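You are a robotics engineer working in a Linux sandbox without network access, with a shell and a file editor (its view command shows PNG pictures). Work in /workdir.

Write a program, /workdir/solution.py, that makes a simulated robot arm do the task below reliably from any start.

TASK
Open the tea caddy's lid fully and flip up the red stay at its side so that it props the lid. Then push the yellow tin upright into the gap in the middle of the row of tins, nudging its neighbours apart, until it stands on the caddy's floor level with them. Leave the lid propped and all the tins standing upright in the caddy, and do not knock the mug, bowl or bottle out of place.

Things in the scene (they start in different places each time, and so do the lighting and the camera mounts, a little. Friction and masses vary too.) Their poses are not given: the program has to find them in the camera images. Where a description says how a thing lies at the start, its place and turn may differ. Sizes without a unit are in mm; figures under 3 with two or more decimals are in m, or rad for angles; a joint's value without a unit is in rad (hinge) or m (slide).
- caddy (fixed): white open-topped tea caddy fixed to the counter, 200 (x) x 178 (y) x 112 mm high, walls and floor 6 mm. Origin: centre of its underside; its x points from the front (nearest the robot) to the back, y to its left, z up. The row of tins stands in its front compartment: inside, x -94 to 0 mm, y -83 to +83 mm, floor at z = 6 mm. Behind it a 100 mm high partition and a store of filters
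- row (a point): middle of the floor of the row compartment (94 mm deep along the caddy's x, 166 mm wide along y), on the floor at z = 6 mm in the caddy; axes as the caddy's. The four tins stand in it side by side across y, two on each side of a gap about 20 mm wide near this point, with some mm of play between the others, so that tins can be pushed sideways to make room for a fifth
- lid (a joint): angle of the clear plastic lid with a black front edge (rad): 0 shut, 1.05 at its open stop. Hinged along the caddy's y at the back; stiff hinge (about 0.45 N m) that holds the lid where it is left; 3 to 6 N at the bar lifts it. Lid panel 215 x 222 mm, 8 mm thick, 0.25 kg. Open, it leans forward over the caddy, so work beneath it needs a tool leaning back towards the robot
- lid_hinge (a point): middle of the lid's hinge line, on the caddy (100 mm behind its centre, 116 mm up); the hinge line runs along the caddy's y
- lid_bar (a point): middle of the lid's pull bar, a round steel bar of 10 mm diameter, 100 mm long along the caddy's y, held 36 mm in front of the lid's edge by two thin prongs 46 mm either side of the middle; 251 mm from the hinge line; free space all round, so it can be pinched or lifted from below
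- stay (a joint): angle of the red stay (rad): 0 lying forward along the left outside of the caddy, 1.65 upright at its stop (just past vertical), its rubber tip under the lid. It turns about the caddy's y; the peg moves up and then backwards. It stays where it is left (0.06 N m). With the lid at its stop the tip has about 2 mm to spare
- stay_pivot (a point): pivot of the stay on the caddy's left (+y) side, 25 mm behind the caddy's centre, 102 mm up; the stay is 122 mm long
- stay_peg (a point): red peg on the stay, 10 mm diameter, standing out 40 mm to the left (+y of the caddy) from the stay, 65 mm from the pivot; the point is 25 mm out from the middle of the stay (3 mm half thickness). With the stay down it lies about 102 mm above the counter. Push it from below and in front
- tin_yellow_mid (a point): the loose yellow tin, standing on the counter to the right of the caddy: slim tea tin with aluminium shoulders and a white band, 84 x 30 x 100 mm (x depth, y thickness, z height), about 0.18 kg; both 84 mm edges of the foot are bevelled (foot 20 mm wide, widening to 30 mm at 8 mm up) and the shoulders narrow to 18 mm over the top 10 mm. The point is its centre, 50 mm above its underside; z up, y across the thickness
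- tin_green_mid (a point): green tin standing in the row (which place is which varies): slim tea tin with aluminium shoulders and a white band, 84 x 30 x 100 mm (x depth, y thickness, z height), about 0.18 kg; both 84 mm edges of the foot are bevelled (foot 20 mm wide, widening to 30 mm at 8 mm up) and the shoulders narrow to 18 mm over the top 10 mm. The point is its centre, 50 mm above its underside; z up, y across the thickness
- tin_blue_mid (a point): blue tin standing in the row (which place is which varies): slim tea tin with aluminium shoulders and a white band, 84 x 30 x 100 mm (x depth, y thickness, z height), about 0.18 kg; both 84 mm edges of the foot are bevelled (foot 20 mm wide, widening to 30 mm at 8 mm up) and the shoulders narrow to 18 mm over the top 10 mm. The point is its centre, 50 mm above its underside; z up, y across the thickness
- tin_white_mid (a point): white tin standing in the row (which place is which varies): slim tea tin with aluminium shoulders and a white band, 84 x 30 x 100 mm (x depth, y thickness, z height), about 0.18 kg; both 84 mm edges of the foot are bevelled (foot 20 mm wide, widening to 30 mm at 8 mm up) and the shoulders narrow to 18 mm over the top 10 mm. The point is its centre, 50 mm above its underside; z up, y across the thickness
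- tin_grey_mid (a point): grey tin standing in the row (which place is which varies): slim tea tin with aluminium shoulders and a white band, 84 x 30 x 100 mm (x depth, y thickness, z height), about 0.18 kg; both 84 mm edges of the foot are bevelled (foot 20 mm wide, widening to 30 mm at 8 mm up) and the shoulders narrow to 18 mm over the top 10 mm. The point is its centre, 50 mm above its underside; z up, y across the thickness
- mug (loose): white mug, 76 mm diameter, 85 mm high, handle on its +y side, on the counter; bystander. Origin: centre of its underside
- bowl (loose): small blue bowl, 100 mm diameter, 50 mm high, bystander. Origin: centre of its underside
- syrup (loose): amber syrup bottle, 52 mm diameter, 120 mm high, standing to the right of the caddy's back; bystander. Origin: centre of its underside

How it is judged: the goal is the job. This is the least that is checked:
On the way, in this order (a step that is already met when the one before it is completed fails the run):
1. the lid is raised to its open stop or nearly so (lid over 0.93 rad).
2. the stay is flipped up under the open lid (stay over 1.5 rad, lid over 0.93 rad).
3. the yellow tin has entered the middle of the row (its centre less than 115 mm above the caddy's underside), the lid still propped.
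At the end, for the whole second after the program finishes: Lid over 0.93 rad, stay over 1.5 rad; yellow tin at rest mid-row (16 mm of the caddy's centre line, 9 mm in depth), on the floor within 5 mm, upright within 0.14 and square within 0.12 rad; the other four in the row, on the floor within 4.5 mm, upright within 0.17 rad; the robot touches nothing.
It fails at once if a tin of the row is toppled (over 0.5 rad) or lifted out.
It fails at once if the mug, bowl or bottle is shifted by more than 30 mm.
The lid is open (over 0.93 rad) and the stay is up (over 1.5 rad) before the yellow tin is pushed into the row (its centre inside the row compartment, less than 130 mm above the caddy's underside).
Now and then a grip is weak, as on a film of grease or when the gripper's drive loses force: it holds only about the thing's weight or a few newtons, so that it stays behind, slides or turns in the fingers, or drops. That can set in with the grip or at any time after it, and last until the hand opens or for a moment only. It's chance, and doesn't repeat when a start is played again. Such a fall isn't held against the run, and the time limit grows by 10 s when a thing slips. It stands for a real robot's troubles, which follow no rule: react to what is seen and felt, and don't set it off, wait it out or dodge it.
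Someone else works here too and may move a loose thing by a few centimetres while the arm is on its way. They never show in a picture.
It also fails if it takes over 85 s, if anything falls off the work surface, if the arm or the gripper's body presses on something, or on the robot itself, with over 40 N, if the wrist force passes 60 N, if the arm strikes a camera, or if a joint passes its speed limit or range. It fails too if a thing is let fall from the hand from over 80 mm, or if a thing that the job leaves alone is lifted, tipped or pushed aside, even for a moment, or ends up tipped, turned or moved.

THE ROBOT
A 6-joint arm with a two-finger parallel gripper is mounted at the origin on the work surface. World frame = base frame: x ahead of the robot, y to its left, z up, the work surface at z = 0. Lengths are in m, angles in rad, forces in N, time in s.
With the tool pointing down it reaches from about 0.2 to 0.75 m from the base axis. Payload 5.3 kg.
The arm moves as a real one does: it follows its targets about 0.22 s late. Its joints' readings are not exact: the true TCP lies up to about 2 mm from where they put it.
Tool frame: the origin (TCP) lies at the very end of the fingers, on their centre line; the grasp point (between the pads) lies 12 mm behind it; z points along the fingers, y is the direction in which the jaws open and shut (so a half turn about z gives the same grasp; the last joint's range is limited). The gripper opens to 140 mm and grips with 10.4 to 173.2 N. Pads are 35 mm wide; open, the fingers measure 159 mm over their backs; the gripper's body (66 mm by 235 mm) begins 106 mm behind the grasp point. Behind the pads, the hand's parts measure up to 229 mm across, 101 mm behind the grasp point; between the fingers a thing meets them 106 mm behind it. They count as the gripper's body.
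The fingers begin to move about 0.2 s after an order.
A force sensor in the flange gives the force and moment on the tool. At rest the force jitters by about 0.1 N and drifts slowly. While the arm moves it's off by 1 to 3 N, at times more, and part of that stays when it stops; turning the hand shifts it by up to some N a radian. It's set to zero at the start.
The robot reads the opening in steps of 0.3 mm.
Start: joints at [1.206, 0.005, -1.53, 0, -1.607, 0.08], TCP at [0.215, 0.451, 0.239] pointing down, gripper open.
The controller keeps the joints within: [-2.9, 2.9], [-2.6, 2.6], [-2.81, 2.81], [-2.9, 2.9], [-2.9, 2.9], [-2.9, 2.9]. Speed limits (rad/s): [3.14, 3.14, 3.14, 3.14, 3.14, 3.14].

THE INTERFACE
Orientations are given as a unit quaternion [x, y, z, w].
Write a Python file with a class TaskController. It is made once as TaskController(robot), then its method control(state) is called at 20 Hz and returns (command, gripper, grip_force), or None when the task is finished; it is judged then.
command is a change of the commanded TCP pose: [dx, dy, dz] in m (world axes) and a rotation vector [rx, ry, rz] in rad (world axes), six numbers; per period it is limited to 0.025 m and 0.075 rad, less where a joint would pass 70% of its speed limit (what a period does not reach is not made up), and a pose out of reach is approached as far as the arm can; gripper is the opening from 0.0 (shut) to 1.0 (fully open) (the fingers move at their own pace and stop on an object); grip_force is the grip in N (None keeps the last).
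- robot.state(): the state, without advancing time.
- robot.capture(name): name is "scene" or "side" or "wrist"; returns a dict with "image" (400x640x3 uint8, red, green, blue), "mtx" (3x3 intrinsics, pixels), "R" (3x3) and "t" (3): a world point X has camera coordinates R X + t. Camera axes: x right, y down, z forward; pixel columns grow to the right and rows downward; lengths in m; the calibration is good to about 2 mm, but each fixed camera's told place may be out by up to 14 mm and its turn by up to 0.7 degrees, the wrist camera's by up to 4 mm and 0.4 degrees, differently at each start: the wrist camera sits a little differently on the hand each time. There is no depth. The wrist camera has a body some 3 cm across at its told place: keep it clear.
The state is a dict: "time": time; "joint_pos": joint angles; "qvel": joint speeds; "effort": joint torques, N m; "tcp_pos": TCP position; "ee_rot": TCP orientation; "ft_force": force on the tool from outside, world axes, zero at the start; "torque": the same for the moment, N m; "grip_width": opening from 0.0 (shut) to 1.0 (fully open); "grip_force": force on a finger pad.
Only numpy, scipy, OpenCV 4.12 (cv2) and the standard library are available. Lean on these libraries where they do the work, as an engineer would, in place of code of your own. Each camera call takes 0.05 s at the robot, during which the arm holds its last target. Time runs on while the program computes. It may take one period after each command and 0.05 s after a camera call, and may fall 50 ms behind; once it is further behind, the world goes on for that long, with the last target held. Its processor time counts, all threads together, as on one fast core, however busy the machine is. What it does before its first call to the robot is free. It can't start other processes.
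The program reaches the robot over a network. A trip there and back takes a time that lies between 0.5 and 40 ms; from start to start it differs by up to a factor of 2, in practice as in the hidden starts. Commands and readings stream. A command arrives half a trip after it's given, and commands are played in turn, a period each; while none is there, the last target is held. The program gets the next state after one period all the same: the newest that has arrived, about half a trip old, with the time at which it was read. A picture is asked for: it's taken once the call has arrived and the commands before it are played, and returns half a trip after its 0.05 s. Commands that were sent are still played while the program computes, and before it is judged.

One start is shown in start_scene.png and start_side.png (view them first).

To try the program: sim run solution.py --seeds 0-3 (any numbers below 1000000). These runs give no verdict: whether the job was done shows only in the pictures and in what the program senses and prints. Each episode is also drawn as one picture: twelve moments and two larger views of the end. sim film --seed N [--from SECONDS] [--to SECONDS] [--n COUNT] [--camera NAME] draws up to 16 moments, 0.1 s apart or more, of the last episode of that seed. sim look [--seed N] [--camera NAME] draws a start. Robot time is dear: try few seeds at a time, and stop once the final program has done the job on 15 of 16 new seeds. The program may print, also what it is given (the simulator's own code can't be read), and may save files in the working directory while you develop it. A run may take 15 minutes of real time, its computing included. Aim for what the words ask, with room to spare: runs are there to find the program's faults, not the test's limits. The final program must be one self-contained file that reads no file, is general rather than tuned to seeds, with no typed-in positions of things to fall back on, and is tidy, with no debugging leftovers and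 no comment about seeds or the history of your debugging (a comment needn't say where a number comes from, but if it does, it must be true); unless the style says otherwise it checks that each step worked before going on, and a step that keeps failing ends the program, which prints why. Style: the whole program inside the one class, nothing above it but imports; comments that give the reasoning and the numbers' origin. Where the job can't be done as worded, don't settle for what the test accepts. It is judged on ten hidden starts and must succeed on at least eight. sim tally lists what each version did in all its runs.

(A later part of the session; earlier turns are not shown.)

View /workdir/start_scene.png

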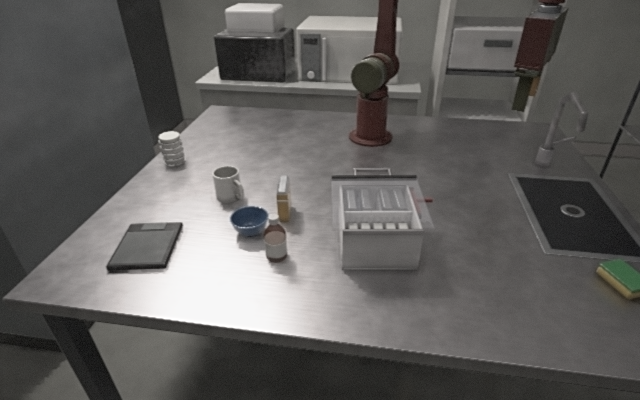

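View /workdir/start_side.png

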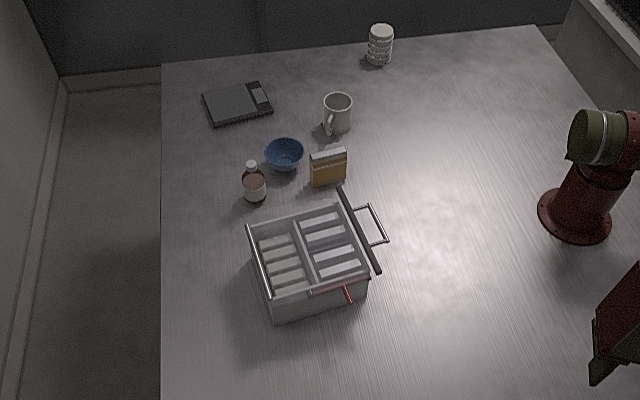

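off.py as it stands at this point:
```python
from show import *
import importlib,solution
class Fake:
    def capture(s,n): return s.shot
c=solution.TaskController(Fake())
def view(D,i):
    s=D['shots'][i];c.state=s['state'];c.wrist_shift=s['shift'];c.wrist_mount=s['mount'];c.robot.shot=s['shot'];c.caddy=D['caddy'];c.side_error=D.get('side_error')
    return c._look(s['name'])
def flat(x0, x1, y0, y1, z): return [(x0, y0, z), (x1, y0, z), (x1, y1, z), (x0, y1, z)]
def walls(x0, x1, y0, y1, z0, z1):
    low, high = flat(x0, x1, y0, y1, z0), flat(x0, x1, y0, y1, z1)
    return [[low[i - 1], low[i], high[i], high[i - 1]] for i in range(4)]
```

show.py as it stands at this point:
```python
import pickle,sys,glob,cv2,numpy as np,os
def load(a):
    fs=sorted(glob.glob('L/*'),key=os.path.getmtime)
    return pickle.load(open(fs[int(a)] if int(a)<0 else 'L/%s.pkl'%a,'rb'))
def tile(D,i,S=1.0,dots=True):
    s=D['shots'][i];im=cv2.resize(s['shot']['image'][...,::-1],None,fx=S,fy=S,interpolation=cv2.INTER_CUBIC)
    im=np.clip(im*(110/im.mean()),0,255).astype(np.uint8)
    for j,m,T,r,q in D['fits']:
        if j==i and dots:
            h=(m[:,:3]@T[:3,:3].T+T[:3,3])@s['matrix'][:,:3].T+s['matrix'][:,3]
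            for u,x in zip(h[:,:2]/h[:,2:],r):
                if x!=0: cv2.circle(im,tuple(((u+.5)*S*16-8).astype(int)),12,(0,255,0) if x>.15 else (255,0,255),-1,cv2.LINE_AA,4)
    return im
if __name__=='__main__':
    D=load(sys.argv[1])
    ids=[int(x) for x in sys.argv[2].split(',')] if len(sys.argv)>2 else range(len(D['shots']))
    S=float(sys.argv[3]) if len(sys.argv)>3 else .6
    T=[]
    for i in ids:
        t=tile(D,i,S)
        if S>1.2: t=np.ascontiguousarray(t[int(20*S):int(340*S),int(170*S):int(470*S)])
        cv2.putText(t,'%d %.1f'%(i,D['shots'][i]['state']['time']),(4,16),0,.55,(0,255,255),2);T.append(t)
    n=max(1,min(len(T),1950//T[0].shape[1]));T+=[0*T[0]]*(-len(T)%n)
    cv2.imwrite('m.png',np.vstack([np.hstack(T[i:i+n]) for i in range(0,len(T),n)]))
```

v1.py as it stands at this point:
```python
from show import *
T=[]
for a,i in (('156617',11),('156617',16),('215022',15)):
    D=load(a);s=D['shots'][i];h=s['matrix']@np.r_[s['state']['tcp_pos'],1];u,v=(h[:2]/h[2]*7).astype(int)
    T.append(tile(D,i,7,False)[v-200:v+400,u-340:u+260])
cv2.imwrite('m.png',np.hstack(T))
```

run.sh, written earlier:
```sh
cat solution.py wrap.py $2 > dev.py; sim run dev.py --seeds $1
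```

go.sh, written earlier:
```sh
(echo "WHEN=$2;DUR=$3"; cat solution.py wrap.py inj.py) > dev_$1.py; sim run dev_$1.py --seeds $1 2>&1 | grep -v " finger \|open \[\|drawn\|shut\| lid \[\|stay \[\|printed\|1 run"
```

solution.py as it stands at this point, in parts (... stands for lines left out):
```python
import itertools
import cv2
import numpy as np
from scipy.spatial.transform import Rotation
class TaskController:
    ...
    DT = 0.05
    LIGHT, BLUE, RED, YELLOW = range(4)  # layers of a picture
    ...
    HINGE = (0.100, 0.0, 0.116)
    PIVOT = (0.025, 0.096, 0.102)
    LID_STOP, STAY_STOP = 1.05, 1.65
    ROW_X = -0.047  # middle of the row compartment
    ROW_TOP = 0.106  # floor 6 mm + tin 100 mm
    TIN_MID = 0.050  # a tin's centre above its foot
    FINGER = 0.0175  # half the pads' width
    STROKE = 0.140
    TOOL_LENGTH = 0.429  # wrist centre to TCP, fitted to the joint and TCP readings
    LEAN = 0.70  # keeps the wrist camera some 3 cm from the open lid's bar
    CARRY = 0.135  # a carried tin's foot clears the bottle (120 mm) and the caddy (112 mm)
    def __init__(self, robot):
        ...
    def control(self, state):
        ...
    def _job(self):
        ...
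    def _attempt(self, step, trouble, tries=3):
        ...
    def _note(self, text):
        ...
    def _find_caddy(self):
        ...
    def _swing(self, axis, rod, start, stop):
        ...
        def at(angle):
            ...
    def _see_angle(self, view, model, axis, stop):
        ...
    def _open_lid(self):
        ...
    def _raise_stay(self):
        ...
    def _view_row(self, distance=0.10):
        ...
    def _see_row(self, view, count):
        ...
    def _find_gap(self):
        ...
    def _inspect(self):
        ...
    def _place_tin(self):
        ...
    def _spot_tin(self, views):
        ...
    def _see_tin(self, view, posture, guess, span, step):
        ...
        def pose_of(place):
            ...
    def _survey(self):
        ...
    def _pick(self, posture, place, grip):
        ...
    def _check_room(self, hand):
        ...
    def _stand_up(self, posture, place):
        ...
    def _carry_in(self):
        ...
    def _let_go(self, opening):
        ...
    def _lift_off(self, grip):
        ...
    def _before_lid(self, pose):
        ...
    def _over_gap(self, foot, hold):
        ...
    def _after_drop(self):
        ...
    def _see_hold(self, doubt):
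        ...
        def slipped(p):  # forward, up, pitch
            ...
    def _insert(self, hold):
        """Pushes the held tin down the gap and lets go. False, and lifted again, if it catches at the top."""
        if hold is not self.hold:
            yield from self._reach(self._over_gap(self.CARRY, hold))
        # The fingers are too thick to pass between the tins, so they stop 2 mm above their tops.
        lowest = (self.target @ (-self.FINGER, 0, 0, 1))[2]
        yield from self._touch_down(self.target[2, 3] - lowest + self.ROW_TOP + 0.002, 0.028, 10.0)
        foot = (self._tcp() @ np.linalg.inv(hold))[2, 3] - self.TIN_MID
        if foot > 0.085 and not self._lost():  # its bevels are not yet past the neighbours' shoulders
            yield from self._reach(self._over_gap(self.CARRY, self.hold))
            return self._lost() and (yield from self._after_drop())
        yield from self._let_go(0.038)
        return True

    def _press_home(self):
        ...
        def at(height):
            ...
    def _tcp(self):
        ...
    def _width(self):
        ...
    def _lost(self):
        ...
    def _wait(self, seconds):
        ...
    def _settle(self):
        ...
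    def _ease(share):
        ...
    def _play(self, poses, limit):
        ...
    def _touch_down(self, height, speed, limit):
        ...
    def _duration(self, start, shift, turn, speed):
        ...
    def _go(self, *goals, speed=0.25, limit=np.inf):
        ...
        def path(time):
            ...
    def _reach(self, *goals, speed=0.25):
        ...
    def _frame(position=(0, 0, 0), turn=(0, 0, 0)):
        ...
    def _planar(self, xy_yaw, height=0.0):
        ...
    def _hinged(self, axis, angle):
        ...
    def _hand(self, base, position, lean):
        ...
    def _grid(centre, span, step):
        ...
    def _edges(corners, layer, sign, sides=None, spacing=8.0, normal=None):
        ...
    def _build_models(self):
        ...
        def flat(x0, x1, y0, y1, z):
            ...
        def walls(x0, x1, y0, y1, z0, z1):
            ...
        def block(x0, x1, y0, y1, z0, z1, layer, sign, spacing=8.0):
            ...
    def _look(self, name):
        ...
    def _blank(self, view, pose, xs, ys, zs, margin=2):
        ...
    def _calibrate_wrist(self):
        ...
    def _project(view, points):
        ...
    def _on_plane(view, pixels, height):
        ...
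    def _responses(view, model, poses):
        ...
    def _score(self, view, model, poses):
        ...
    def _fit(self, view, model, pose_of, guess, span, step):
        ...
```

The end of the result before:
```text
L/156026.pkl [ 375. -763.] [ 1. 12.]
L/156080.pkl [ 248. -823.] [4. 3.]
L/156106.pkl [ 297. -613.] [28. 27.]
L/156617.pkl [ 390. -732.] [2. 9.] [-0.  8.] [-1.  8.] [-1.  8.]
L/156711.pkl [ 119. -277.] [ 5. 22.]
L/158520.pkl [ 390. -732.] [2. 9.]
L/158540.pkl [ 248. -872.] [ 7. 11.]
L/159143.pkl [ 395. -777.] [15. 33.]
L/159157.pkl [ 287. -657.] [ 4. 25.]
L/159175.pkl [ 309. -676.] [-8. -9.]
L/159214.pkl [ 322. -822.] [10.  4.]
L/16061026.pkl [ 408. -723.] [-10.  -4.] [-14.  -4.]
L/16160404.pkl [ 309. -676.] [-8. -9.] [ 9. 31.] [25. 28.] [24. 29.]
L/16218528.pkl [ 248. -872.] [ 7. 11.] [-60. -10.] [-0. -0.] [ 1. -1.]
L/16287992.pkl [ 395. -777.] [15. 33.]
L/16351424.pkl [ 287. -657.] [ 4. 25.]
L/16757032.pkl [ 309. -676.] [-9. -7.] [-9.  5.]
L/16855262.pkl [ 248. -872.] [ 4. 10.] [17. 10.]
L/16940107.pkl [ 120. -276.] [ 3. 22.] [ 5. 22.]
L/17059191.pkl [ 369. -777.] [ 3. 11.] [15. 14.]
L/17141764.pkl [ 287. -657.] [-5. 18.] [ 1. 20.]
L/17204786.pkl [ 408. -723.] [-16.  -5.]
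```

```bash
cd /workdir; cat > inj2.py <<'E'
_B2=TaskController
class TaskController(_B2):
    first=True; blind=BLIND; stick=STICK
    def _pick(s,po,pl,g):
        if s.first: s.first=False; g=s._frame((DX,0,.075),(0,PITCH,0))@s._frame((0,0,-.075))@g
        return (yield from super()._pick(po,pl,g))
    def _see_hold(s,d):
        if s.blind: s.blind=False; return s.hold
        return super()._see_hold(d)
    def _let_go(s,o):
        if s.stick and o==.038: s.stick=False; s.holding=False; return
        yield from super()._let_go(o)
E
g2(){ (echo "DX=$2;PITCH=$3;BLIND=$4;STICK=$5"; cat solution.py wrap.py inj2.py) > dev_$1.py; sim run dev_$1.py --seeds $1 2>&1 | grep -v " finger \|open \[\|drawn\|shut\| lid \[\|stay \[\|printed\|1 run"; }
g2 12 0.0 0.15 0 1; g2 13 0.009 0 1 0; bash go.sh 6 1.7 5
```

```text
seed 12: ran (67.62 s, 0.76 s of it while the program computed)
  peaks (forces smoothed over 0.04 s; joint_speed as a share of its limit): {'wrist_N': 14.18, 'joint_speed': 0.56}
       21.3 row [-0.062  -0.0235  0.0235  0.0625] 0.8268
       24.8 #7 tin [ 0.5849 -0.2706  0.35  ] 0.57
       26.6 #10 tin [ 0.5845 -0.271   0.3313] 0.41
       33.5 #11 held [ 0.0059  0.0008 -0.14  ] 0.89
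    33.5 s: the tin has shifted in the fingers.
    33.5 s: the tin sits badly in the fingers, so it is set down to be gripped afresh.
       40.5 down True z 0.0747 goal 0.0641 maxF 7.5 w 29.6
    41.9 s: the yellow tin is not in the row.
       43.2 #12 tin [ 0.5868 -0.271   0.33  ] 0.34
       45.0 #15 tin [ 0.5861 -0.271   0.33  ] 0.47
       51.9 #16 held [ 0.0026 -0.0008 -0.0125] 0.98
       55.6 down False z 0.1205 goal 0.1193 maxF 1.3 w 29.6
       64.2 down True z 0.1161 goal 0.1103 maxF 9.0 w 0.6
       66.0 row [-0.0635 -0.034  -0.004   0.026   0.0625] 0.8515
    66.0 s: done, with the lid propped and five tins in the row.
    END 66.0167 /workdir/L/17361336.pkl
seed 13: ran (45.49 s, 0.27 s of it while the program computed)
  peaks (forces smoothed over 0.04 s; joint_speed as a share of its limit): {'wrist_N': 16.15, 'joint_speed': 0.54}; upsets: ['tin_yellow was moved 32 mm at 22.9 s']
       21.1 row [-0.0595 -0.023   0.0245  0.06  ] 0.7291
       24.9 #7 tin [ 0.4959 -0.3618  0.4   ] 0.36
       26.5 #10 tin [ 0.4951 -0.3622  0.4038] 0.56
       33.9 down True z 0.199 goal 0.1193 maxF 15.5 w 29.3
       34.8 #11 held [-0.007  -0.0148  0.0825] 0.92
    34.8 s: the tin has shifted in the fingers.
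       40.0 down False z 0.1226 goal 0.1203 maxF 6.8 w 29.3
       42.1 down True z 0.1162 goal 0.1103 maxF 8.4 w 0.6
       43.9 row [-0.059 -0.029  0.001  0.031  0.061] 0.743
    43.9 s: done, with the lid propped and five tins in the row.
    END 43.9167 /workdir/L/17442816.pkl
seed 6: ran (75.69 s, 0.86 s of it while the program computed)
  peaks (forces smoothed over 0.04 s; joint_speed as a share of its limit): {'wrist_N': 14.68, 'joint_speed': 0.47}
       22.1 row [-0.0605 -0.0265  0.027   0.06  ] 0.7147
       26.6 #7 tin [ 0.4522 -0.4337  0.025 ] 0.4
       28.3 #10 tin [ 0.4529 -0.4333  0.0175] 0.46
       32.3 INJECT [-0.1111 -0.4233  0.212 ]
    32.9 s: the tin slipped out of the fingers.
    33.6 s: the yellow tin is not in the row.
       37.1 #14 tin [ 0.3802 -0.2289 -0.015 ] 0.17
       37.1 #14 tin [ 0.3643 -0.2305 -0.12  ] 0.49
       37.1 #14 tin [ 0.3958 -0.1977  1.4925] 0.26
    37.1 s: the tin lies on edge and is stood up first.
       39.7 #17 tin [ 0.3646 -0.2298 -0.1275] 0.98
       51.5 down True z 0.0667 goal 0.055 maxF 6.4 w 29.6
       59.5 #18 tin [ 0.293  -0.3178 -1.5745] 0.46
       66.2 #19 held [ 0.0006  0.0058 -0.0625] 0.92
       70.0 down False z 0.1206 goal 0.1193 maxF 2.4 w 29.6
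       72.2 down True z 0.1163 goal 0.1103 maxF 12.0 w 0.6
       74.1 row [-0.0605 -0.0315 -0.001   0.032   0.064 ] 0.6549
    74.1 s: done, with the lid propped and five tins in the row.
    END 74.1 /workdir/L/17543213.pkl
```

```bash
cd /workdir; cat > clr.py <<'E'
from off import *
def boxd(P,lo,hi): return np.linalg.norm(np.maximum(np.maximum(lo-P,P-hi),0),axis=-1)
body=c._grid((0,0,-.189),(.033,.1175,.071),(.033,.0235,.0142))
for f in sorted(glob.glob('L/*'),key=os.path.getmtime)[-20:]:
    D=pickle.load(open(f,'rb'));C=np.linalg.inv(D['caddy']);Li=np.linalg.inv(c._hinged(c.HINGE,1.05));R={}
    for st,_,_,n in D['log']:
        c.state=st;H=C@c._tcp();cam=(H@(.0984,0,-.2076,1))[:3];B=body@H[:3,:3].T+H[:3,3];d={}
        d['body-caddy']=boxd(B,np.array([-.1,-.089,0]),np.array([.1,.089,.112])).min();d['cam-table']=cam[2];d['body-table']=B[:,2].min()
        if st['time']>10.5:
            for k,P in (('cam',cam[None]),('body',B)):
                Q=P@Li[:3,:3].T+Li[:3,3];d[k+'-lid']=min(boxd(Q,np.array([-.215,-.111,0]),np.array([0,.111,.013])).min(),boxd(Q,np.array([-.256,-.05,0]),np.array([-.2,.05,.012])).min())
        for k,v in d.items():
            if v<R.get(k,(9,))[0]: R[k]=(v,st['time'])
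    print(f,' '.join('%s %.0f@%.0f'%(k,v*1000,t) for k,(v,t) in R.items()))
E
python3 clr.py; sed -n 20,85p solution.py; sed -n 205,420p solution.py; awk 'length>120' solution.py
```

```text
L/158520.pkl body-caddy 34@15 cam-table 276@15 body-table 127@15 cam-lid 59@20 body-lid 33@19
L/158540.pkl body-caddy 34@15 cam-table 276@15 body-table 127@15 cam-lid 59@19 body-lid 32@19
L/159143.pkl body-caddy 34@15 cam-table 276@15 body-table 127@15 cam-lid 59@19 body-lid 33@20
L/159157.pkl body-caddy 33@15 cam-table 276@14 body-table 127@14 cam-lid 60@19 body-lid 33@19
L/159175.pkl body-caddy 34@16 cam-table 276@16 body-table 127@16 cam-lid 59@20 body-lid 33@20
L/159214.pkl body-caddy 33@14 cam-table 274@14 body-table 124@14 cam-lid 60@19 body-lid 33@19
L/16061026.pkl body-caddy 32@14 cam-table 276@14 body-table 127@14 cam-lid 60@18 body-lid 33@18
L/16160404.pkl body-caddy 34@16 cam-table 276@16 body-table 127@16 cam-lid 59@20 body-lid 33@20
L/16218528.pkl body-caddy 34@15 cam-table 276@15 body-table 127@15 cam-lid 59@19 body-lid 32@19
L/16287992.pkl body-caddy 34@15 cam-table 276@15 body-table 127@15 cam-lid 59@19 body-lid 33@20
L/16351424.pkl body-caddy 33@15 cam-table 276@14 body-table 127@14 cam-lid 60@19 body-lid 33@19
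L/16757032.pkl body-caddy 34@16 cam-table 173@44 body-table 76@52 cam-lid 60@20 body-lid 33@20
L/16855262.pkl body-caddy 34@15 cam-table 47@53 body-table 78@53 cam-lid 59@19 body-lid 32@19
L/16940107.pkl body-caddy 34@15 cam-table 276@15 body-table 127@15 cam-lid 59@19 body-lid 32@19
L/17059191.pkl body-caddy 34@14 cam-table 49@52 body-table 79@52 cam-lid 58@19 body-lid 32@19
L/17141764.pkl body-caddy 33@15 cam-table 276@15 body-table 127@15 cam-lid 60@19 body-lid 33@19
L/17204786.pkl body-caddy 32@15 cam-table 276@14 body-table 127@14 cam-lid 60@19 body-lid 33@19
L/17361336.pkl body-caddy 33@14 cam-table 276@14 body-table 127@14 cam-lid 61@18 body-lid 33@18
L/17442816.pkl body-caddy 33@14 cam-table 276@14 body-table 127@14 cam-lid 61@18 body-lid 34@18
L/17543213.pkl body-caddy 34@15 cam-table 45@52 body-table 76@52 cam-lid 59@19 body-lid 32@19
    # The caddy, in its own frame. The stay's y was measured in pictures; the rest is given.
    HINGE = (0.100, 0.0, 0.116)
    PIVOT = (0.025, 0.096, 0.102)
    LID_STOP, STAY_STOP = 1.05, 1.65
    ROW_X = -0.047  # middle of the row compartment
    ROW_TOP = 0.106  # floor 6 mm + tin 100 mm
    TIN_MID = 0.050  # a tin's centre above its foot

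    FINGER = 0.0175  # half the pads' width
    STROKE = 0.140
    TOOL_LENGTH = 0.429  # wrist centre to TCP, fitted to the joint and TCP readings
    LEAN = 0.70  # keeps the wrist camera some 3 cm from the open lid's bar
    CARRY = 0.135  # a carried tin's foot clears the bottle (120 mm) and the caddy (112 mm)

    def __init__(self, robot):
        self.robot = robot
        self.state = self.target = None
        self.opening = self.STROKE
        self.holding = self.dropped = False
        self.wrist_shift, self.wrist_mount = np.zeros(3), None
        self.caddy = self.side_error = self.tin_spot = self.gap = None
        self.lid_angle = self.stay_angle = 0.0
        # How the tin can rest, in a frame on the counter below its centre; fallen, its top points to -x.
        # With each: the tin's pose, the TCP's when gripping it and the width between the jaws.
        # Standing, the pads get 26 mm of flat side below the shoulders, above the centre of mass.
        # Fallen, it is gripped near its top, the hand leaning that way as far as the neighbours allow.
        over, here = self._frame(turn=(0, -np.pi / 2, 0)), np.eye(4)
        self.postures = {
            "standing": (self._frame((0, 0, self.TIN_MID)), self._hand(here, (0.006, 0, 0.075), self.LEAN), 0.030),
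            "on edge": (self._frame((0, 0, 0.042)) @ over, self._hand(here, (-0.015, 0, 0.050), 0.35), 0.030),
            "flat": (self._frame((0, 0, 0.015)) @ over @ self._frame(turn=(0, 0, np.pi / 2)),
                     self._hand(here, (-0.020, 0, 0.011), 0.35), 0.084)}
        self.hold = np.linalg.solve(*self.postures["standing"][:2])  # the TCP in the carried tin's frame
        self._build_models()
        self.steps = self._job()

    def control(self, state):
        self.state = state
        if self.target is None:
            self.target = self._tcp()
        try:
            pose = next(self.steps)
        except StopIteration:
            return None
        except RuntimeError as error:
            print(f"Stopped at {state['time']:.1f} s: {error}.")
            return None
        turn = Rotation.from_matrix(pose[:3, :3] @ self.target[:3, :3].T).as_rotvec()
        command = np.r_[pose[:3, 3] - self.target[:3, 3], turn]
        self.target = pose
        return command, self.opening / self.STROKE, 50.0  # 50 N is ample for a 2 N tin

    # ------------------------------------------------------------------ the job

    def _job(self):
        self._calibrate_wrist()
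        yield from self._find_caddy()
        yield from self._attempt(self._open_lid, "the lid is not at its stop")
        yield from self._attempt(self._raise_stay, "the stay is not up")
        yield from self._find_gap()
        yield from self._attempt(self._place_tin, "the yellow tin is not in the row", tries=4)
        yield from self._inspect()

    def _attempt(self, step, trouble, tries=3):
        for _ in range(tries):
            if (yield from step()):
        for distance in (0.10, 0.125, 0.08):
            view = yield from self._view_row(distance)
            # The stay can only be up with the lid above it, so this checks both.
            propped = self._see_angle(view, self.stay_model, self.PIVOT, self.STAY_STOP) > self.STAY_STOP - 0.1
            if propped and self._see_row(view, 5)[1] > 0.15:
                return self._note("done, with the lid propped and five tins in the row")
        raise RuntimeError("the row does not show five upright tins" if propped else "the stay is no longer up")

    # ------------------------------------------------------------------ the yellow tin

    def _place_tin(self):
        posture, place = yield from self._survey()
        if place is not None and posture != "standing":
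            place = yield from self._stand_up(posture, place)
        if place is None or not (yield from self._pick("standing", place, self.postures["standing"][1])):
            return False
        return (yield from self._carry_in()) and (yield from self._press_home())

    def _spot_tin(self, views):
        """Where on the counter most cameras see the tin's colour, to a couple of centimetres."""
        spots = self._grid((-0.05, -0.24, 0.045), (0.3, 0.36, 0), (0.005, 0.005, 1))  # the caddy and its right
        spots = spots @ self.caddy[:3, :3].T + self.caddy[:3, 3]
        votes = 0
        for view in views:
            # The gripper's olive has less red in it than the tin, the bottle's amber has more.
            red, yellow = view["layers"][self.RED], view["layers"][self.YELLOW]
            mask = ((yellow > 0.3) & (red > 0.12 * yellow) & (red < 0.9 * yellow)).astype(np.float32)
            pixels = self._project(view, spots).astype(np.float32)
            votes = votes + cv2.remap(cv2.GaussianBlur(mask, (0, 0), 5), pixels[None], None, cv2.INTER_LINEAR)[0]
        if votes.max() < 0.1:
            raise RuntimeError("the yellow tin is not in sight")
        # The vote is much the same all over the tin, so take the middle of the winning patch.
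        near = np.linalg.norm(spots - spots[votes.argmax()], axis=1) < 0.09
        return np.average(spots[:, :2], axis=0, weights=near * (votes - 0.5 * votes.max()).clip(0))

    def _see_tin(self, view, posture, guess, span, step):
        """The tin's (x, y, yaw) if it rests in this posture, the fit's quality and its total score."""
        def pose_of(place):
            return self._planar(place) @ self.postures[posture][0]

        place, quality = self._fit(view, self.tin_model, pose_of, guess, span, step)
        return place, quality, self._score(view, self.tin_model, pose_of(place[None]))[0]

    def _survey(self):
        """The tin's posture and place, seen obliquely for its yellow faces; None if it is not made out."""
        # The jaws open wide only above the tallest thing around.
        yield from self._go(self._frame((0, 0, max(0.16 - self.target[2, 3], 0))) @ self.target)
        self.opening = self.STROKE
        for _ in range(2):
            aim = self.tin_spot
            hover = self._hand(self._planar(np.r_[aim, 0]), (-0.10, -0.08, 0.18), self.LEAN)
            yield from self._reach(self._before_lid(hover))
            view = self._look("wrist")
            self.tin_spot = self._spot_tin([view, self._look("side"), self._look("scene")])
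            if np.linalg.norm(self.tin_spot - aim) < 0.06:
                break
        guess = np.r_[self.tin_spot, 0]
        if self.dropped:  # it may lie any way; standing, it looks the same after half a turn
            fits = {name: self._see_tin(view, name, guess, (0.045, 0.045, 1.56 if name == "standing" else 3.12),
                                        (0.005, 0.005, 0.12)) for name in self.postures}
        else:
            fits = {"standing": self._see_tin(view, "standing", guess, (0.048, 0.048, 0.72), (0.003, 0.003, 0.08))}
        posture = max(fits, key=lambda name: fits[name][2])
        place, quality, _ = fits[posture]
        return posture, place if quality > 0.18 else None

    def _pick(self, posture, place, grip):
        """Grips the tin, after looking from just above until two looks agree: someone may have moved it."""
        width = self.postures[posture][2]
        if posture == "standing":
            above = grip @ self._frame((0, 0, -0.075))
        else:
            above = self._frame((0, 0, self.CARRY - grip[2, 3])) @ grip
        self.opening = width + 0.022
        for _ in range(3):
            if posture != "standing" or abs(place[2]) > 0.8:
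                self._check_room(self._planar(place) @ grip)
            yield from self._reach(self._planar(place) @ above)
            before = place
            place, quality, _ = self._see_tin(self._look("wrist"), posture, place,
                                              (0.045, 0.045, 0.24), (0.003, 0.003, 0.06))
            if quality < 0.3:
                return False
            self.tin_spot = place[:2]
            if np.linalg.norm((place - before) * (1, 1, 0.05)) < 0.005:
                break
        else:
            return False

        start = self.target
        # The bystanders are not located, so the way down is felt; slowly, if the tin fell among them.
        if not (yield from self._go(self._planar(place) @ grip, speed=0.04 if self.dropped else 0.06, limit=7.0)):
            yield from self._settle()
            self.opening = 0.0
            yield from self._wait(0.6)
            if abs(self._width() - width) < 0.004:
                self.holding = True
                return True
            yield from self._let_go(width + 0.022)
        yield from self._go(start)
        return False

    def _check_room(self, hand):
        """Refuses a grip that would put the gripper's body or the camera over the caddy or its lid."""
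        body = self._grid((0, 0, -0.14), (0.033, 0.12, 0.14), (0.033, 0.02, 0.035))
        hand = np.linalg.solve(self.caddy, hand)
        points = np.vstack([body, (0.115, 0, -0.21)]) @ hand[:3, :3].T + hand[:3, 3]
        if (np.abs(points[:, :2]) < (0.11, 0.12)).all(1).any():
            raise RuntimeError("the fallen tin lies too near the caddy to be gripped")

    def _stand_up(self, posture, place):
        """Stands a fallen tin on its foot. Returns its new place, or None if that failed."""
        self._note(f"the tin lies {posture} and is stood up first")
        resting, grip, width = self.postures[posture]
        if np.cos(place[2]) < 0:  # the same grip half a turn round keeps the last joint within its range
            grip = grip @ self._frame(turn=(0, 0, np.pi))
        if not (yield from self._pick(posture, place, grip)):
            return None
        # Turning the tin upright lays the hand nearly flat. There is room for that only close to the
        # base, nearer than the things on the counter, with the forearm passing in front of the caddy.
        site = np.array([0.29, -0.32, np.pi / 2])
        level = self._frame((0, 0, self.CARRY)) @ self._planar(site) @ grip
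        lifted = self._frame((0, 0, self.CARRY)) @ self.target
        across = self._frame(level[:3, 3] - lifted[:3, 3]) @ lifted
        upright = self._planar(site, self.TIN_MID) @ self._frame(turn=(0, np.pi / 2, 0))
        upright = upright @ self._frame(-resting[:3, 3]) @ grip
        yield from self._reach(lifted, across, level, self._frame((0, 0, 0.018)) @ upright)
        yield from self._touch_down(upright[2, 3] - 0.010, 0.012, 4.0)
        lost = self._lost()
        yield from self._after_drop() if lost else self._let_go(width + 0.03)
        # Back to a nearly upright hand first: the direct way to the next grip passes over the base.
        back = self.target @ self._frame((0, 0, -0.06))
        raised = self._frame((0, 0, max(0.2 - back[2, 3], 0))) @ back
        midway = self._hand(self._frame(raised[:3, 3], (0, 0, -np.pi / 4)), (0, 0, 0), self.LEAN / 2)
        yield from self._go(back, raised, midway)
        # Lying flat it was held across its depth, so it now stands a quarter turn from the hand.
        return None if lost else np.r_[site[:2], 0.0 if posture == "flat" else -np.pi / 2]

    def _carry_in(self):
        """Takes the gripped tin to the gap. True if it has gone in, False if it has to be picked again."""
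        grip = self.target
        lifted, above = self._lift_off(grip), self._over_gap(self.CARRY, self.hold)
        yield from self._reach(lifted, self._before_lid(lifted), above)
        if self._lost():
            return (yield from self._after_drop())
        # The side camera places the foot to some 4 mm, the close look before gripping to 1 or 2.
        # So a small shift is believed only once the tin has caught.
        for doubt in (0.006, 0.0):
            hold = self._see_hold(doubt)
            if hold is None:
                break
            if (yield from self._insert(hold)):
                return True
        self._note("the tin sits badly in the fingers, so it is set down to be gripped afresh")
        yield from self._reach(self._before_lid(lifted), lifted, self._frame((0, 0, 0.035)) @ grip)
        yield from self._touch_down(grip[2, 3] - 0.010, 0.015, 4.0)
        if self._lost():
            return (yield from self._after_drop())
        yield from self._let_go(0.052)
        yield from self._go(self.target @ self._frame((0, 0, -0.11)))
        return False

    def _let_go(self, opening):
        self.holding, self.opening = False, opening
        yield from self._wait(0.55)

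    def _lift_off(self, grip):
        """Straight up, but edging right if the near corner of the gripper's body is under the lid."""
        corner = np.linalg.inv(self.caddy) @ grip @ (0.033, -0.118, -0.118, 1)
        overlap = max(corner[1] + 0.125, 0) if corner[0] > -0.025 else 0  # the lid ends at y -111, x -7 mm
        return self._frame(self.caddy[:3, :3] @ (0, -1.5 * overlap, self.CARRY)) @ grip

    def _before_lid(self, pose):
        """The waypoint, in front of the open lid, between the row and a pose to the caddy's right."""
        waypoint = np.linalg.inv(self.caddy) @ pose
        waypoint[0, 3] = min(waypoint[0, 3], self.ROW_X)
        return self.caddy @ waypoint

    def _over_gap(self, foot, hold):
        return self.caddy @ self._frame((self.ROW_X, self.gap, foot + self.TIN_MID)) @ hold

    def _after_drop(self):
        """Says whether the lost tin may have fallen into the gap, where it only needs pressing home."""
        self._note("the tin slipped out of the fingers")
        self.holding, self.dropped = False, True
        self.tin_spot = self.state["tcp_pos"][:2]
        x, y, _, _ = np.linalg.solve(self.caddy, np.r_[self.state["tcp_pos"], 1])
        yield from self._settle()
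        return abs(x - self.ROW_X) < 0.02 and abs(y - self.gap) < 0.015

    def _see_hold(self, doubt):
        """The hold as the side camera shows it; None if the tin has turned too far to make up for."""
        def slipped(p):  # forward, up, pitch
            return self._frame(p[..., :1] * (1, 0, 0) + p[..., 1:2] * (0, 0, 1), p[..., 2:] * (0, 1, 0))

        view, hand = self._look("side"), self.side_error @ self._tcp()
        lid = self.side_error @ self.caddy @ self._hinged(self.HINGE, self.LID_STOP)
        self._blank(view, hand, (-0.018, 0.018), (-0.026, -0.015), (-0.11, 0), margin=3)  # the near finger
        self._blank(view, lid, (-0.211, -0.199), (-0.111, 0.111), (0.004, 0.013), margin=3)  # the black edge
        expected = hand @ np.linalg.inv(self.hold)
        slip, quality = self._fit(view, self.held_model, lambda p: expected @ slipped(p),
                                  (0, -0.01, 0), (0.024, 0.024, 0.36), (0.002, 0.002, 0.04))
        if quality < 0.25 or abs((slipped(slip) @ (0, 0, -self.TIN_MID, 1))[0]) < doubt:
            return self.hold
        self._note("the tin has shifted in the fingers")
        # Righting the tin changes the hand's lean, and less lean brings the camera nearer the bar.
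        return np.linalg.inv(slipped(slip)) @ self.hold if -0.1 < slip[2] < 0.25 else None

    def _insert(self, hold):
        """Pushes the held tin down the gap and lets go. False, and lifted again, if it catches at the top."""
        if hold is not self.hold:
            yield from self._reach(self._over_gap(self.CARRY, hold))
        # The fingers are too thick to pass between the tins, so they stop 2 mm above their tops.
        lowest = (self.target @ (-self.FINGER, 0, 0, 1))[2]
        yield from self._touch_down(self.target[2, 3] - lowest + self.ROW_TOP + 0.002, 0.028, 10.0)
        foot = (self._tcp() @ np.linalg.inv(hold))[2, 3] - self.TIN_MID
```

```bash
cd /workdir; cat > ed.py <<'E'
s=open('solution.py').read()
def rep(a,b):
    global s
    assert s.count(a)==1,(s.count(a),a); s=s.replace(a,b)
rep("# keeps the wrist camera some 3 cm from the open lid's bar","# keeps the wrist camera's body 3 cm or more from the open lid's bar")
rep("the hand leaning that way as far as the neighbours allow.","the hand leaning that way enough to clear the counter later.")
rep("""        yield from self._touch_down(self.target[2, 3] - lowest + self.ROW_TOP + 0.002, 0.028, 10.0)
""","""        end = self.target[2, 3] - lowest + self.ROW_TOP + 0.002
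        resisted = yield from self._touch_down(end, 0.028, 10.0)
""")
rep("""            return self._lost() and (yield from self._after_drop())
""","""            return self._lost() and (yield from self._after_drop())
        if resisted and foot > 0.055:  # stiff neighbours: go on slowly and harder
            yield from self._touch_down(end, 0.01, 15.0)
""")
rep("""        # The fingers are too thick to pass between the tins, so they stop 2 mm above their tops.
""","""        # The fingers are too thick to pass between the tins, so they stop 2 mm above their tops.
        # That leaves the tin 38 mm to go, guided by its neighbours.
""")
rep('''"""Where on the counter most cameras see the tin's colour, to a couple of centimetres."""''','''"""Where on the counter most cameras see the tin's colour, to about 3 cm."""''')
open('solution.py','w').write(s)
E
python3 ed.py; sed -n 408,465p solution.py; sim run solution.py --seeds 100-107
```

```text
            return self.hold
        self._note("the tin has shifted in the fingers")
        # Righting the tin changes the hand's lean, and less lean brings the camera nearer the bar.
        return np.linalg.inv(slipped(slip)) @ self.hold if -0.1 < slip[2] < 0.25 else None

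    def _insert(self, hold):
        """Pushes the held tin down the gap and lets go. False, and lifted again, if it catches at the top."""
        if hold is not self.hold:
            yield from self._reach(self._over_gap(self.CARRY, hold))
        # The fingers are too thick to pass between the tins, so they stop 2 mm above their tops.
        # That leaves the tin 38 mm to go, guided by its neighbours.
        lowest = (self.target @ (-self.FINGER, 0, 0, 1))[2]
        end = self.target[2, 3] - lowest + self.ROW_TOP + 0.002
        resisted = yield from self._touch_down(end, 0.028, 10.0)
        foot = (self._tcp() @ np.linalg.inv(hold))[2, 3] - self.TIN_MID
        if foot > 0.085 and not self._lost():  # its bevels are not yet past the neighbours' shoulders
            yield from self._reach(self._over_gap(self.CARRY, self.hold))
            return self._lost() and (yield from self._after_drop())
        if resisted and foot > 0.055:  # stiff neighbours: go on slowly and harder
            yield from self._touch_down(end, 0.01, 15.0)
        yield from self._let_go(0.038)
        return True

    def _press_home(self):
        """Presses the tin to the floor with the shut fingers' lower corner, and feels its height there."""
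        def at(height):
            return self._hand(self.caddy, (self.ROW_X, self.gap, height), self.LEAN) @ self._frame((self.FINGER, 0, 0))

        # The tin may have slid home by its weight. If the jaws find it still between them,
        # they go up past the highest its top can be, as they would with the foot on the rim.
        self.opening = 0.0
        yield from self._wait(0.55)
        if self._width() > 0.004:
            yield from self._let_go(0.038)
            yield from self._go(at(0.215), speed=0.1)
            self.opening = 0.0
            yield from self._wait(0.55)
        else:
            yield from self._go(at(max(self.ROW_TOP + 0.008, (self.target @ (-self.FINGER, 0, 0, 1))[2])))
        level = at(self.ROW_TOP)[2, 3]
        for speed, limit in ((0.02, 6.0), (0.01, 15.0), (0.005, 25.0)):  # harder only for a tin that sticks
            touched = yield from self._touch_down(level - 0.007, speed, limit)
            excess = self.state["tcp_pos"][2] - level
            if excess < 0.003:
                break
        yield from self._go(self._frame((0, 0, 0.06)) @ self.target)
        if touched and excess > 0.004:
            raise RuntimeError(f"the yellow tin sticks {excess * 1000:.0f} mm above the row")
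        self.dropped = self.dropped or not touched  # an empty gap: it fell elsewhere
        return touched

    # ------------------------------------------------------------------ motion

    def _tcp(self):
        return self._frame(self.state["tcp_pos"], Rotation.from_quat(self.state["ee_rot"]).as_rotvec())

    def _width(self):
        return self.state["grip_width"] * self.STROKE
seed 100: ran (44.73 s, 0.47 s of it while the program computed)
  peaks (forces smoothed over 0.04 s; joint_speed as a share of its limit): {'wrist_N': 15.31, 'joint_speed': 0.53}
  printed:
    43.4 s: done, with the lid propped and five tins in the row.
seed 101: ran (43.01 s, 0.38 s of it while the program computed)
  peaks (forces smoothed over 0.04 s; joint_speed as a share of its limit): {'wrist_N': 16.04, 'joint_speed': 0.49}
  printed:
    41.6 s: done, with the lid propped and five tins in the row.
seed 102: ran (61.09 s, 0.92 s of it while the program computed)
  peaks (forces smoothed over 0.04 s; joint_speed as a share of its limit): {'wrist_N': 11.75, 'joint_speed': 0.52}; upsets: ['tin_yellow was moved 26 mm at 22.8 s']
  printed:
    32.0 s: the tin has shifted in the fingers.
    32.0 s: the tin sits badly in the fingers, so it is set down to be gripped afresh.
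    39.2 s: the yellow tin is not in the row.
    48.1 s: the tin has shifted in the fingers.
    51.3 s: the tin has shifted in the fingers.
    59.7 s: done, with the lid propped and five tins in the row.
seed 103: ran (44.15 s)
  peaks (forces smoothed over 0.04 s; joint_speed as a share of its limit): {'wrist_N': 11.98, 'joint_speed': 0.39}
  printed:
    23.1 s: the stay is not up.
    32.9 s: the stay is not up.
    42.8 s: the stay is not up.
    Stopped at 42.8 s: the stay is not up after 3 tries.
seed 104: ran (43.81 s, 0.5 s of it while the program computed)
  peaks (forces smoothed over 0.04 s; joint_speed as a share of its limit): {'wrist_N': 14.01, 'joint_speed': 0.52}
  printed:
    42.4 s: done, with the lid propped and five tins in the row.
seed 105: ran (42.26 s, 0.27 s of it while the program computed)
  peaks (forces smoothed over 0.04 s; joint_speed as a share of its limit): {'wrist_N': 17.31, 'joint_speed': 0.49}; upsets: ['tin_yellow was moved 29 mm at 23.8 s']
  printed:
    40.9 s: done, with the lid propped and five tins in the row.
seed 106: ran (42.68 s, 0.37 s of it while the program computed)
  peaks (forces smoothed over 0.04 s; joint_speed as a share of its limit): {'wrist_N': 14.76, 'joint_speed': 0.56}
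  printed:
    41.3 s: done, with the lid propped and five tins in the row.
seed 107: ran (41.58 s, 0.34 s of it while the program computed)
  peaks (forces smoothed over 0.04 s; joint_speed as a share of its limit): {'wrist_N': 15.33, 'joint_speed': 0.45}
  printed:
    40.2 s: done, with the lid propped and five tins in the row.
seed 100 drawn, picture: /workdir/pics/film_55_100.png
seed 101 drawn, picture: /workdir/pics/film_55_101.png
seed 102 drawn, picture: /workdir/pics/film_55_102.png
seed 103 drawn, picture: /workdir/pics/film_55_103.png
seed 104 drawn, picture: /workdir/pics/film_55_104.png
seed 105 drawn, picture: /workdir/pics/film_55_105.png
seed 106 drawn, picture: /workdir/pics/film_55_106.png
seed 107 drawn, picture: /workdir/pics/film_55_107.png
8 run
```

```bash
cd /workdir; cp pics/film_55_102.png f102.png; bash run.sh 102-103
```

View /workdir/pics/film_55_103.png

```text
seed 102: ran (45.38 s, 0.38 s of it while the program computed)
  peaks (forces smoothed over 0.04 s; joint_speed as a share of its limit): {'wrist_N': 16.29, 'joint_speed': 0.52}; upsets: ['tin_yellow was moved 26 mm at 22.7 s']
  printed:
       0.0 #0 finger [0.002  0.0007 0.0033] 1.34
       0.0 #1 shut [ 0.611   0.0851 -0.0812] 0.6
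       2.6 #3 shut [ 0.6121  0.1029 -0.0812] 0.85
       10.8 #4 lid [1.045] 0.57
       21.1 #5 stay [1.625] 0.5
       21.4 #6 open [-0.0016 -0.0001 -0.0006] 0.93
       21.4 row [-0.062  -0.026   0.0245  0.06  ] 0.9676
       24.5 #7 tin [ 0.5341 -0.1982  0.    ] 0.59
       26.3 #10 tin [ 0.5334 -0.1974 -0.0038] 0.82
       31.8 #11 held [ 0.0021  0.0038 -0.095 ] 0.57
    31.8 s: the tin has shifted in the fingers.
       34.0 down True z 0.1816 goal 0.118 maxF 10.4 w 29.6
       35.0 #12 held [ 0.0021  0.0028 -0.01  ] 0.86
    35.0 s: the tin has shifted in the fingers.
       39.6 down False z 0.1204 goal 0.1191 maxF 2.0 w 29.6
       42.0 down True z 0.1163 goal 0.1103 maxF 10.2 w 0.6
       43.8 #13 stay [1.6491] 0.5
       43.8 row [-0.0615 -0.029   0.0015  0.0315  0.061 ] 0.9428
    43.8 s: done, with the lid propped and five tins in the row.
    END 43.8 /workdir/L/17784197.pkl
seed 103: ran (44.38 s)
  peaks (forces smoothed over 0.04 s; joint_speed as a share of its limit): {'wrist_N': 11.98, 'joint_speed': 0.39}
  printed:
       0.0 #0 finger [-0.001   0.0026  0.0004] 1.29
       0.0 #1 shut [ 0.5697 -0.002   0.1275] 0.53
       4.9 #3 shut [ 0.5909 -0.0081  0.135 ] 0.56
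       13.0 #4 lid [1.0353] 0.4
       23.1 #5 stay [1.5653] 0.43
    23.1 s: the stay is not up.
       32.9 #6 stay [1.565] 0.43
    32.9 s: the stay is not up.
       42.8 #7 stay [1.5659] 0.43
    42.8 s: the stay is not up.
    Stopped at 42.8 s: the stay is not up after 3 tries.
    END 42.7583 /workdir/L/17775473.pkl
seed 102 drawn, picture: /workdir/pics/film_57_102.png
seed 103 drawn, picture: /workdir/pics/film_57_103.png
2 run
```

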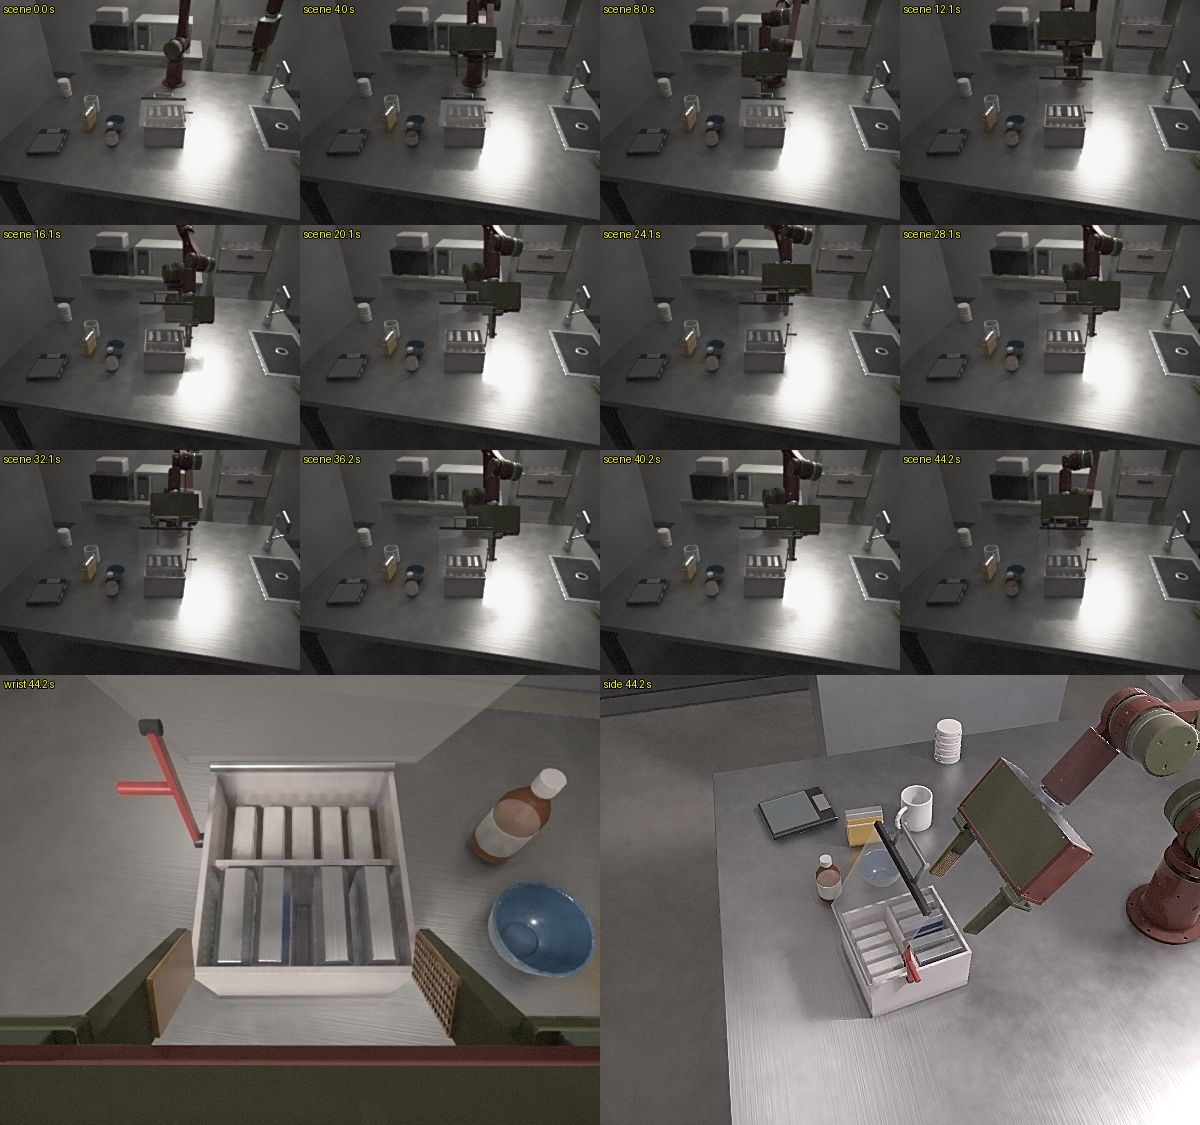

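```bash
cd /workdir; cat > v1.py <<'E'
from show import *
D=load('17775473');A=[tile(D,1,3)[450:1000,700:1340],tile(D,3,2.4)[30:580,450:1090],tile(D,3,2.4,False)[30:580,450:1090]]
D=load('17784197');T=[]
for i,d in ((11,True),(11,False),(12,True)):
    s=D['shots'][i];h=s['matrix']@np.r_[s['state']['tcp_pos'],1];u,v=(h[:2]/h[2]*6).astype(int)
    T.append(tile(D,i,6,d)[v-200:v+350,u-340:u+300])
cv2.imwrite('m.png',np.vstack([np.hstack(A),np.hstack(T)]))
E
python3 v1.py
```

View /workdir/m.png

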